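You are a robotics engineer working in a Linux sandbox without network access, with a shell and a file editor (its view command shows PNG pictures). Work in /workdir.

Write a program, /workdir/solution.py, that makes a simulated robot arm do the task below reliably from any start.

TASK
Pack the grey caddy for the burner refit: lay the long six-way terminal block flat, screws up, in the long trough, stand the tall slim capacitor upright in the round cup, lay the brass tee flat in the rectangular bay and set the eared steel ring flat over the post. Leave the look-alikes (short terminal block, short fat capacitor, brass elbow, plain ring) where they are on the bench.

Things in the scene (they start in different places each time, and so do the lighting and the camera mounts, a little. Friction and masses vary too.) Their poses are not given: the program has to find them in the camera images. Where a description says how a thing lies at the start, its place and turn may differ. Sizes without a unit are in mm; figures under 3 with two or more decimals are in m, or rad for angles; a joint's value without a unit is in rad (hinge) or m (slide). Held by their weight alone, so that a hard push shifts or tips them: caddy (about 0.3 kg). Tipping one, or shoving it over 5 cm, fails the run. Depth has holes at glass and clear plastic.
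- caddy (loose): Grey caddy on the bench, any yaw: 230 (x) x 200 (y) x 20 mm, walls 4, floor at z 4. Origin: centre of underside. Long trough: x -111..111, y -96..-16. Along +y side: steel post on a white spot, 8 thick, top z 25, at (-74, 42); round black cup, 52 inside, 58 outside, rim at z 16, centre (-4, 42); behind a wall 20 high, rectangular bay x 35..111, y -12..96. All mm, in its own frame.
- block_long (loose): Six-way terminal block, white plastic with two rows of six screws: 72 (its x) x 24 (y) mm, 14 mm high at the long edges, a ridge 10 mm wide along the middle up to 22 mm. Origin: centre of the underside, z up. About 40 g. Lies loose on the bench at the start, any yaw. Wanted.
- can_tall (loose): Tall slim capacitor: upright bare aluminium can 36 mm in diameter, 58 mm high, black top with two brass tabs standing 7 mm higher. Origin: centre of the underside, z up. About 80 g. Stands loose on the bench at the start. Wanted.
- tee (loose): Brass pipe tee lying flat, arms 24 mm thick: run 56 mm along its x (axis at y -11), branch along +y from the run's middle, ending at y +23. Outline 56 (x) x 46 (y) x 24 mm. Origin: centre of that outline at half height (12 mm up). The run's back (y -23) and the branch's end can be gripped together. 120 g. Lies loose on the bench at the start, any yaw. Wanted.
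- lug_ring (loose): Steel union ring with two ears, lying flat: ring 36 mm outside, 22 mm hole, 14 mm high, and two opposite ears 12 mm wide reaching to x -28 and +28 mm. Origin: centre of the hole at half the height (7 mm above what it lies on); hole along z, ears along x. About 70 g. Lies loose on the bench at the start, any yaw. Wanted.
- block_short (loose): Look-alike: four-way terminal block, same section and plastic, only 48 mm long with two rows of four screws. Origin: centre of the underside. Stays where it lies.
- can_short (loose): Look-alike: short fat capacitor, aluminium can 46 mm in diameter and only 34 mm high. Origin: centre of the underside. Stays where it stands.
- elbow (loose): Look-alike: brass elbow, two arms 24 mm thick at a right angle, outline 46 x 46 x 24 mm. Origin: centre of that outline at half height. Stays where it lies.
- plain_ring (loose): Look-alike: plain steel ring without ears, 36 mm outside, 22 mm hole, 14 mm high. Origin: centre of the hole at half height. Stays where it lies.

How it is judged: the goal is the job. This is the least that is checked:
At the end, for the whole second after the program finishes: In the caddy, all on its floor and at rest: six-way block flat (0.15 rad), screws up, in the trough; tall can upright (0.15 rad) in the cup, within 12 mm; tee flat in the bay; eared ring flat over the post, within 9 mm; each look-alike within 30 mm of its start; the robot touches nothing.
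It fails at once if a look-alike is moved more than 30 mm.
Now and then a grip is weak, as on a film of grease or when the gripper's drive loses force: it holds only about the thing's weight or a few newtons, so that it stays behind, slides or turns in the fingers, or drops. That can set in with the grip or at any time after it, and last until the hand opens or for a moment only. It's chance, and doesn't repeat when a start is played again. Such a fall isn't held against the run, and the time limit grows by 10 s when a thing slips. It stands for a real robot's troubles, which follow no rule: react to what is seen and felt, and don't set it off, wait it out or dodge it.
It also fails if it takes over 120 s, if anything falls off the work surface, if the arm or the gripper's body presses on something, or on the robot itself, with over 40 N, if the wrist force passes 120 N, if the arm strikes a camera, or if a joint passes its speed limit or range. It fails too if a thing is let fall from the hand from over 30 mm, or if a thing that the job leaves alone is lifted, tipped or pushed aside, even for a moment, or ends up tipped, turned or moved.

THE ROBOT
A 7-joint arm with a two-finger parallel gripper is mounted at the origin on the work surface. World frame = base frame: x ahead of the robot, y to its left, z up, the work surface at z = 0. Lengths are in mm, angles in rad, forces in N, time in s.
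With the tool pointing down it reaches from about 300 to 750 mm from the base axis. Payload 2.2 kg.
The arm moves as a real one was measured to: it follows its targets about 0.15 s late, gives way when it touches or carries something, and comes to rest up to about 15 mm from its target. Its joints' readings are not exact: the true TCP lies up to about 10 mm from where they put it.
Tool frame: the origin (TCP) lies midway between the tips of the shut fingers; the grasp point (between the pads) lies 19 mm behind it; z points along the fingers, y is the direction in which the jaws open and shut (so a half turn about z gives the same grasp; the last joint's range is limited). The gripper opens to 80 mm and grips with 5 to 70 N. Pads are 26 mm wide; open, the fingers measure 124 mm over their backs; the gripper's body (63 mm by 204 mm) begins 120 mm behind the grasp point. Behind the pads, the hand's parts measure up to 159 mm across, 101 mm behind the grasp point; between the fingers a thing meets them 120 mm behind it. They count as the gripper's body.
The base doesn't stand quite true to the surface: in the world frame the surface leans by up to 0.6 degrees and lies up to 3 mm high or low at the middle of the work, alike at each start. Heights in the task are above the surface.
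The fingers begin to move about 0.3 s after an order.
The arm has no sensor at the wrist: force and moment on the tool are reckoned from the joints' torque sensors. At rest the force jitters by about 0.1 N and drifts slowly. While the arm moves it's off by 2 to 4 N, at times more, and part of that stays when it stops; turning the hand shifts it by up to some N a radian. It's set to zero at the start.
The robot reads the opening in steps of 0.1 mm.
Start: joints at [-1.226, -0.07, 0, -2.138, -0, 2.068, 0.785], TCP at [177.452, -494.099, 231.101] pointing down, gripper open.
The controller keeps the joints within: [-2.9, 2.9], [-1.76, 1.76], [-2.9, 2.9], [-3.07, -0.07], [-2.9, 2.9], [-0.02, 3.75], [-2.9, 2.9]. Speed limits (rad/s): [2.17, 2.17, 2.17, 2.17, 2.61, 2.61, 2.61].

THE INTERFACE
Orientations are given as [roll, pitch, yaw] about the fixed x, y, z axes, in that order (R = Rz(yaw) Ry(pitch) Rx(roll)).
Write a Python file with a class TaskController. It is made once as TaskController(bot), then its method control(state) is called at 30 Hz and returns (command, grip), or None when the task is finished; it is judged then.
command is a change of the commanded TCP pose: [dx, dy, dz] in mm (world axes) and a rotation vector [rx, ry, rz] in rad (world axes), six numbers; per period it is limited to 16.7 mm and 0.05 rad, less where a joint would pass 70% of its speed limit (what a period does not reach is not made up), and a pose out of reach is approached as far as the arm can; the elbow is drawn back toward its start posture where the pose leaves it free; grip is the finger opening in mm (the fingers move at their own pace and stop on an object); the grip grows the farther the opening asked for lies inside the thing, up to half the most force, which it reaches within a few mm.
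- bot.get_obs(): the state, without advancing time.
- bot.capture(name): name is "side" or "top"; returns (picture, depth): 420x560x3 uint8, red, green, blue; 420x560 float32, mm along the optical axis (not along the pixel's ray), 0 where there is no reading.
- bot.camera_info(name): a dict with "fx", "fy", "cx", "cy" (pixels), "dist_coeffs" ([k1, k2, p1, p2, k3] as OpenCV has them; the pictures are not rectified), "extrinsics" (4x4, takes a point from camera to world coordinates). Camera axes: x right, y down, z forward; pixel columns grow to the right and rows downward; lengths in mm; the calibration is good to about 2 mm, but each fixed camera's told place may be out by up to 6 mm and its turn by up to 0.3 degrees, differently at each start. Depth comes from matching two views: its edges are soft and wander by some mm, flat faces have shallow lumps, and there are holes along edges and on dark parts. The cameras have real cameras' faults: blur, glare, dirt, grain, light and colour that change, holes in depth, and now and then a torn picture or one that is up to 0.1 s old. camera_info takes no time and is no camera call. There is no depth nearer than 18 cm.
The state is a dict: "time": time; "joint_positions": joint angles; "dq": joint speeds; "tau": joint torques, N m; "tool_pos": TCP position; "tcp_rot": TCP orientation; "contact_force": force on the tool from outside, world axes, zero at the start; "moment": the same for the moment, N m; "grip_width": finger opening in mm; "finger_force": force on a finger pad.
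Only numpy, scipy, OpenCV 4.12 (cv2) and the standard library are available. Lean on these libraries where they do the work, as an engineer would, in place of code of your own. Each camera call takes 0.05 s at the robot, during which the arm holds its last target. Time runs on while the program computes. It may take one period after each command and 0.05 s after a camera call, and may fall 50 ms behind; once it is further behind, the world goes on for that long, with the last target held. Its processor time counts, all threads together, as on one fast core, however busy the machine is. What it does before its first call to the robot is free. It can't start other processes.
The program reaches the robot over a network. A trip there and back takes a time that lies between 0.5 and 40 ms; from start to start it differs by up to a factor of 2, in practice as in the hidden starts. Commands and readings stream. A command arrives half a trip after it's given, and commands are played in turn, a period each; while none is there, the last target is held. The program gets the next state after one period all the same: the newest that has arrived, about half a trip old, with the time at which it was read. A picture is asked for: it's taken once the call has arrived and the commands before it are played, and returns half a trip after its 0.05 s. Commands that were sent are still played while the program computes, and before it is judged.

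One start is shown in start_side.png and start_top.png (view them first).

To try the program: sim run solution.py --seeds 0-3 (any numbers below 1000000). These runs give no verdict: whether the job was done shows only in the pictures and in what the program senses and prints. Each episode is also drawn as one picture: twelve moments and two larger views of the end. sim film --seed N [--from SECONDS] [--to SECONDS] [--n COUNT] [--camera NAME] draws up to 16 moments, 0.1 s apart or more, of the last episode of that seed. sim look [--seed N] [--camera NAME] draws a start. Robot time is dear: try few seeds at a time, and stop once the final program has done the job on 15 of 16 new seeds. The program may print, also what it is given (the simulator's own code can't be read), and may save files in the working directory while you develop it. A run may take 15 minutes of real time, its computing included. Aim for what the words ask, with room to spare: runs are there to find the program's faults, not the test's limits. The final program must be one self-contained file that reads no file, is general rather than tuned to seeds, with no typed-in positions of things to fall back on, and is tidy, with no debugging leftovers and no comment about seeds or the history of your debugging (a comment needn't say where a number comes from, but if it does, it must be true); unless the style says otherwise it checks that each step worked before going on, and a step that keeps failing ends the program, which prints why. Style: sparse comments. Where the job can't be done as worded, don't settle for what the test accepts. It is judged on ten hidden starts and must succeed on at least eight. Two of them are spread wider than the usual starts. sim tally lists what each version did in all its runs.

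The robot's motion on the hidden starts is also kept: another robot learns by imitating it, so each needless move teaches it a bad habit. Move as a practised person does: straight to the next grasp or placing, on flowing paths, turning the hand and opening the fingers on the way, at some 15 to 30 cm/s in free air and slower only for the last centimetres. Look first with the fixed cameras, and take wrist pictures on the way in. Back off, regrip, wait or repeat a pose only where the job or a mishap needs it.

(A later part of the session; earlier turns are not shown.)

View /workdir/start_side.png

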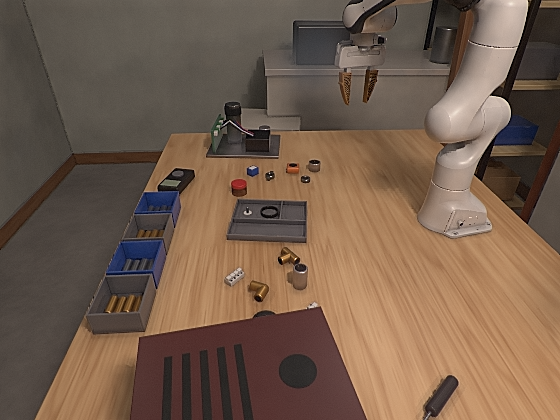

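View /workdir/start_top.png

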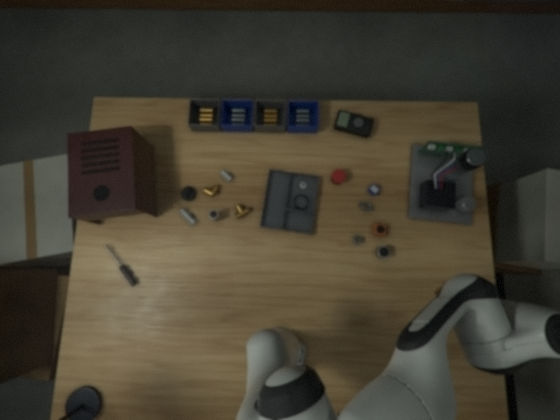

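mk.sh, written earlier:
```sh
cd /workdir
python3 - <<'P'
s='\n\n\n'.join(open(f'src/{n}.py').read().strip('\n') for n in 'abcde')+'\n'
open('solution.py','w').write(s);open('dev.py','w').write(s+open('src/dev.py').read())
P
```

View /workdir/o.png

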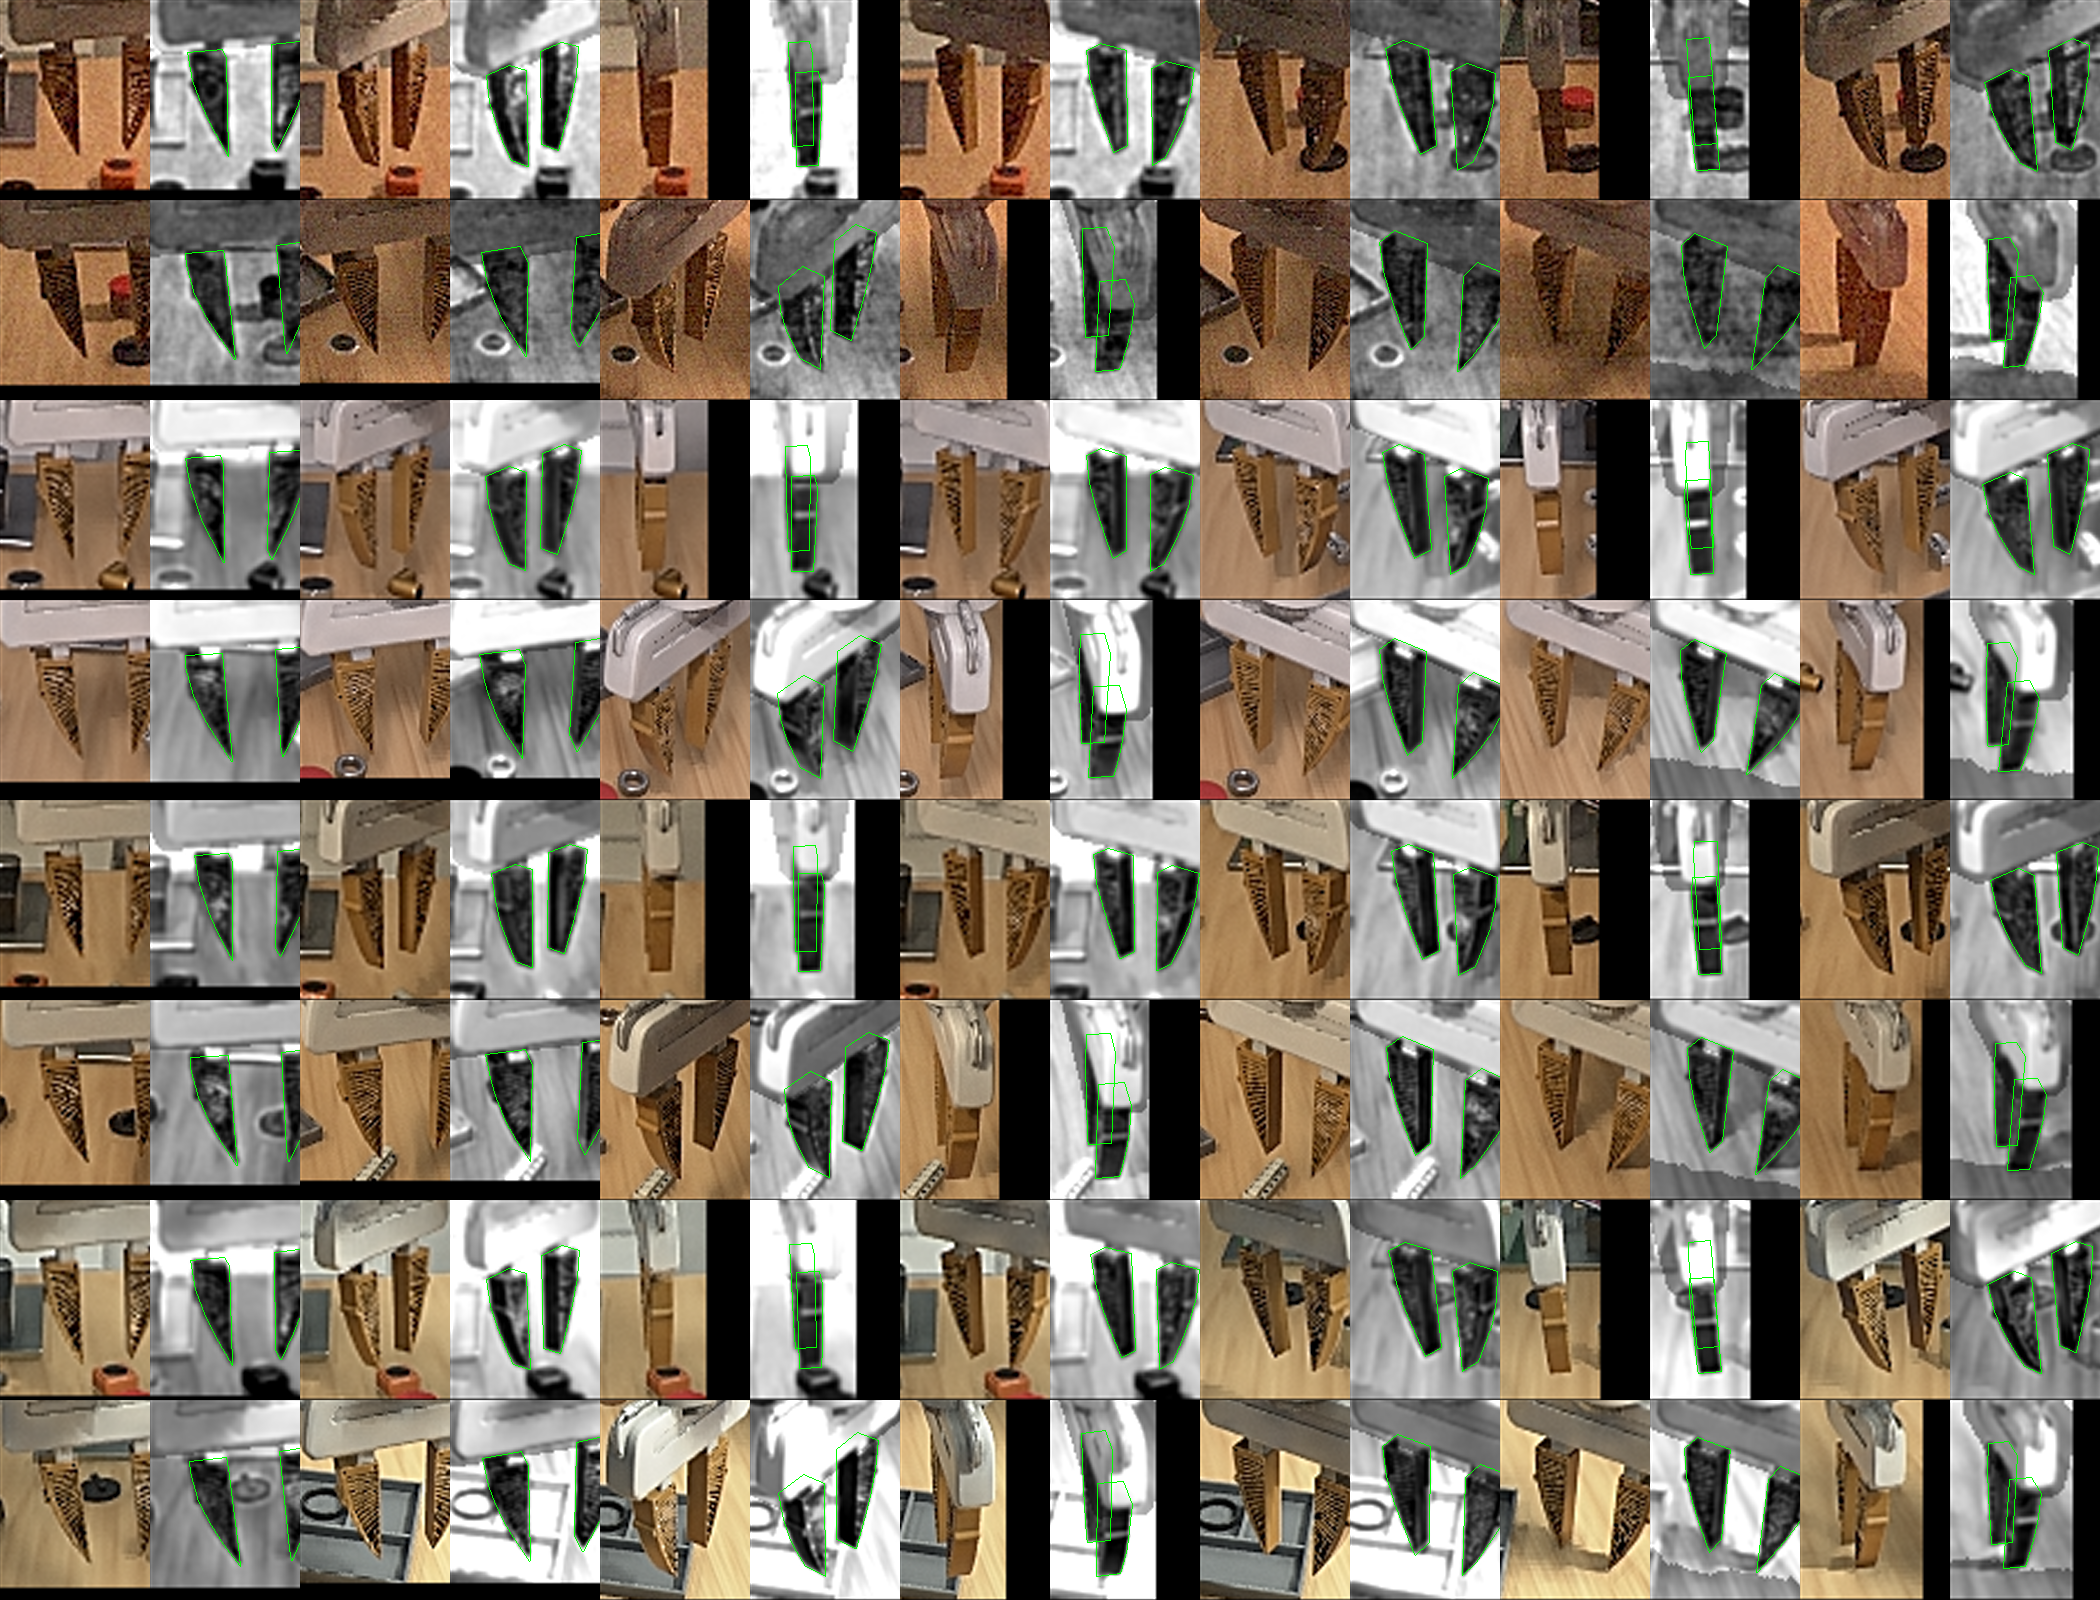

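```bash
cd /workdir; export OMP_NUM_THREADS=1 OPENBLAS_NUM_THREADS=1
sed -i 's|return Rotation.from_euler("ZXYX".*|return turn([0, 0, jaw + np.pi / 2]) @ np.diag([1, -1, -1]) @ turn([0, pitch, 0]) @ turn([roll, 0, 0])|' src/d.py; sh mk.sh; python3 t8.py
```

View /workdir/o.png

```text
0 2.6s | can w36+20 r18 c0 l0 h164,76 0.10s | tee w56+20 r29 c4 l0 h105,63 0.08s | blo w24+20 r45 c2 l0 h74,63 0.08s | lug w36+20 r39 c1 l0 h66,68 0.08s 
1 1.9s | tee w46+20 r52 c1 l0 h145,63 0.08s | can w36+20 r52 c0 l0 h105,76 0.09s | blo w24+20 r37 c2 l0 h105,63 0.09s | lug w36+20 r144 c1 l0 h66,68 0.08s 
2 1.8s | tee w46+20 r42 c3 l0 h141,63 0.10s | blo w24+20 r23 c1 l0 h74,75 0.08s | can w36+20 r20 c0 l0 h105,76 0.09s | lug w36+20 r30 c1 l0 h105,68 0.09s 
3 2.9s | can w36+20 r56 c0 l0 h165,76 0.13s | blo w24+20 r37 c1 l0 h105,87 0.09s | tee w46+20 r39 c0 l0 h88,63 0.10s | lug w36+20 r20 c0 l0 h90,68 0.11s 
4 2.6s | tee w46+20 r43 c3 l0 h146,99 0.09s | blo w24+20 r13 c11 l26 h75,68 0.26s | can w36+20 r18 c0 l0 h105,76 0.12s | lug w36+20 r49 c3 l0 h105,68 0.12s 
5 2.0s | tee w46+20 r86 c1 l0 h143,63 0.09s | blo w24+20 r58 c2 l0 h74,63 0.08s | can w36+20 r13 c1 l0 h105,76 0.10s | lug w36+20 r40 c2 l0 h105,68 0.09s 
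6 2.6s | can w36+20 r21 c0 l0 h164,76 0.15s | blo w24+20 r39 c2 l0 h105,63 0.11s | tee w46+20 r15 c3 l0 h64,99 0.08s | lug w36+20 r38 c1 l0 h90,68 0.12s 
7 2.5s | blo w24+20 r16 c1 l0 h145,75 0.08s | can w36+20 r7 c11 l0 h105,76 0.10s | tee w46+20 r14 c1 l0 h105,99 0.09s | lug w36+20 r22 c2 l0 h78,104 0.09s 
8 1.8s | tee w46+20 r23 c2 l0 h146,63 0.08s | blo w24+20 r56 c0 l0 h74,63 0.07s | can w36+20 r15 c2 l0 h105,76 0.10s | lug w36+20 r57 c2 l0 h105,68 0.09s 
9 2.0s | blo w24+20 r22 c2 l0 h143,87 0.08s | can w36+20 r39 c0 l0 h105,76 0.08s | tee w46+20 r42 c3 l0 h105,63 0.08s | lug w36+20 r20 c0 l0 h78,104 0.08s 
10 1.8s | can w36+20 r12 c0 l0 h164,76 0.10s | blo w24+20 r38 c1 l0 h105,63 0.09s | tee w46+20 r57 c1 l0 h64,63 0.08s | lug w36+20 r29 c1 l0 h78,104 0.09s 
11 2.0s | blo w24+20 r18 c2 l0 h145,63 0.08s | tee w56+14 r12 c9 l0 h64,75 0.07s | lug w36+20 r62 c0 l0 h78,68 0.08s | can w36+20 r18 c0 l0 h105,88 0.10s 
12 2.0s | blo w24+20 r29 c2 l0 h141,63 0.09s | can w36+20 r15 c1 l0 h105,76 0.11s | tee w46+20 r17 c1 l0 h105,63 0.11s | lug w36+20 r8 c10 l0 h90,68 0.10s 
13 2.2s | can w36+20 r31 c0 l0 h164,76 0.10s | blo w24+20 r22 c2 l0 h105,63 0.09s | tee w46+20 r46 c3 l0 h64,99 0.08s | lug w36+20 r31 c1 l0 h90,68 0.11s 
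14 2.9s | blo w24+20 r78 c2 l0 h144,63 0.12s | can w36+20 r77 c0 l0 h105,76 0.11s | tee w46+20 r43 c1 l0 h93,63 0.09s | lug w36+20 r45 c1 l0 h78,104 0.09s 
15 2.1s | blo w24+20 r57 c2 l0 h142,63 0.08s | can w36+20 r27 c0 l0 h105,76 0.09s | tee w56+20 r25 c9 l14 h105,65 0.13s | lug w36+20 r33 c0 l0 h78,68 0.10s 
16 2.0s | blo w24+20 r49 c1 l0 h142,63 0.08s | can w36+20 r16 c1 l0 h105,76 0.09s | tee w46+20 r17 c2 l0 h105,63 0.09s | lug w36+20 r61 c1 l0 h78,104 0.10s 
17 2.6s | tee w46+20 r72 c2 l0 h143,63 0.12s | can w36+20 r23 c0 l0 h105,76 0.11s | blo w24+20 r48 c2 l0 h105,63 0.12s | lug w36+20 r47 c1 l0 h66,68 0.10s 
18 2.2s | tee w46+20 r19 c3 l0 h145,63 0.07s | can w36+20 r47 c0 l0 h105,76 0.09s | blo w24+20 r20 c2 l0 h105,63 0.10s | lug w36+20 r13 c2 l0 h90,104 0.08s 
19 1.9s | blo w24+20 r78 c0 l0 h140,63 0.10s | can w36+20 r9 c6 l0 h105,76 0.09s | tee w46+20 r22 c0 l0 h105,63 0.10s | lug w36+20 r33 c3 l0 h78,104 0.08s 
20 1.8s | tee w46+20 r48 c0 l0 h145,63 0.09s | can w36+20 r15 c0 l0 h105,76 0.11s | blo w24+20 r12 c6 l14 h105,89 0.22s | lug w36+20 r20 c1 l0 h66,68 0.08s 
21 2.1s | can w36+20 r12 c0 l0 h164,76 0.10s | blo w24+20 r23 c0 l0 h105,87 0.10s | tee w46+20 r51 c1 l0 h88,63 0.09s | lug w36+20 r47 c1 l0 h78,104 0.09s 
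22 2.3s | lug w36+20 r12 c3 l0 h143,68 0.10s | can w36+20 r16 c1 l0 h105,76 0.10s | tee w46+20 r81 c2 l0 h105,63 0.10s | blo w24+20 r26 c0 l0 h74,87 0.09s 
23 2.2s | lug w36+20 r25 c1 l0 h141,68 0.08s | blo w24+20 r35 c3 l0 h62,63 0.07s | can w36+20 r14 c0 l0 h105,76 0.09s | tee w46+20 r40 c1 l0 h105,63 0.08s 
24 2.1s | blo w24+20 r44 c1 l0 h145,63 0.10s | lug w36+20 r14 c3 l0 h66,68 0.08s | tee w56+20 r47 c5 l0 h64,63 0.09s | can w36+20 r14 c1 l0 h105,76 0.12s 
25 2.3s | can w36+20 r50 c0 l0 h165,76 0.12s | tee w46+20 r50 c1 l0 h105,99 0.10s | blo w24+20 r106 c3 l0 h86,87 0.10s | lug w36+20 r30 c3 l0 h90,68 0.10s 
26 2.1s | blo w24+20 r24 c2 l0 h145,63 0.08s | tee w46+20 r25 c1 l0 h64,63 0.07s | lug w36+20 r25 c2 l0 h66,68 0.07s | can w36+20 r12 c1 l0 h105,76 0.08s 
27 2.7s | blo w24+20 r35 c1 l0 h144,63 0.10s | tee w46+20 r68 c2 l0 h64,63 0.08s | can w36+20 r15 c1 l0 h105,76 0.09s | lug w36+20 r84 c1 l0 h105,68 0.11s 
28 1.9s | can w36+20 r21 c0 l0 h166,76 0.14s | blo w24+20 r44 c1 l0 h105,87 0.09s | tee w46+20 r30 c0 l0 h100,63 0.09s | lug w36+20 r68 c1 l0 h78,68 0.09s 
29 1.8s | blo w24+20 r43 c2 l0 h146,63 0.11s | can w36+20 r12 c2 l0 h105,88 0.09s | tee w46+20 r11 c4 l0 h105,99 0.09s | lug w36+20 r42 c1 l0 h90,68 0.08s 
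30 1.9s | can w36+20 r12 c1 l0 h165,76 0.13s | tee w46+20 r41 c2 l0 h105,63 0.10s | blo w24+20 r45 c1 l0 h74,63 0.09s | lug w36+20 r47 c2 l0 h78,104 0.10s 
31 2.0s | blo w24+20 r30 c1 l0 h144,63 0.07s | can w36+20 r18 c0 l0 h105,76 0.09s | tee w56+20 r43 c5 l0 h105,99 0.08s | lug w36+20 r128 c1 l0 h78,68 0.10s 
32 2.2s | tee w46+20 r17 c2 l0 h146,63 0.10s | blo w24+20 r9 c9 l0 h74,75 0.10s | can w36+20 r19 c1 l0 h105,88 0.11s | lug w36+14 r13 c4 l0 h105,104 0.10s 
33 1.8s | can w36+20 r39 c0 l0 h163,76 0.10s | blo w24+20 r86 c2 l0 h105,63 0.10s | lug w36+20 r14 c2 l0 h54,104 0.07s | tee w56+20 r20 c6 l0 h64,99 0.08s 
34 2.4s | blo w24+20 r13 c1 l0 h141,63 0.10s | tee w46+20 r40 c0 l0 h64,63 0.08s | can w36+20 r15 c1 l0 h105,100 0.09s | lug w36+20 r70 c1 l0 h105,68 0.10s 
35 2.0s | tee w46+20 r16 c2 l0 h145,63 0.08s | blo w24+20 r27 c1 l0 h74,63 0.08s | can w36+20 r13 c1 l0 h105,76 0.11s | lug w36+20 r55 c1 l0 h105,104 0.09s
```

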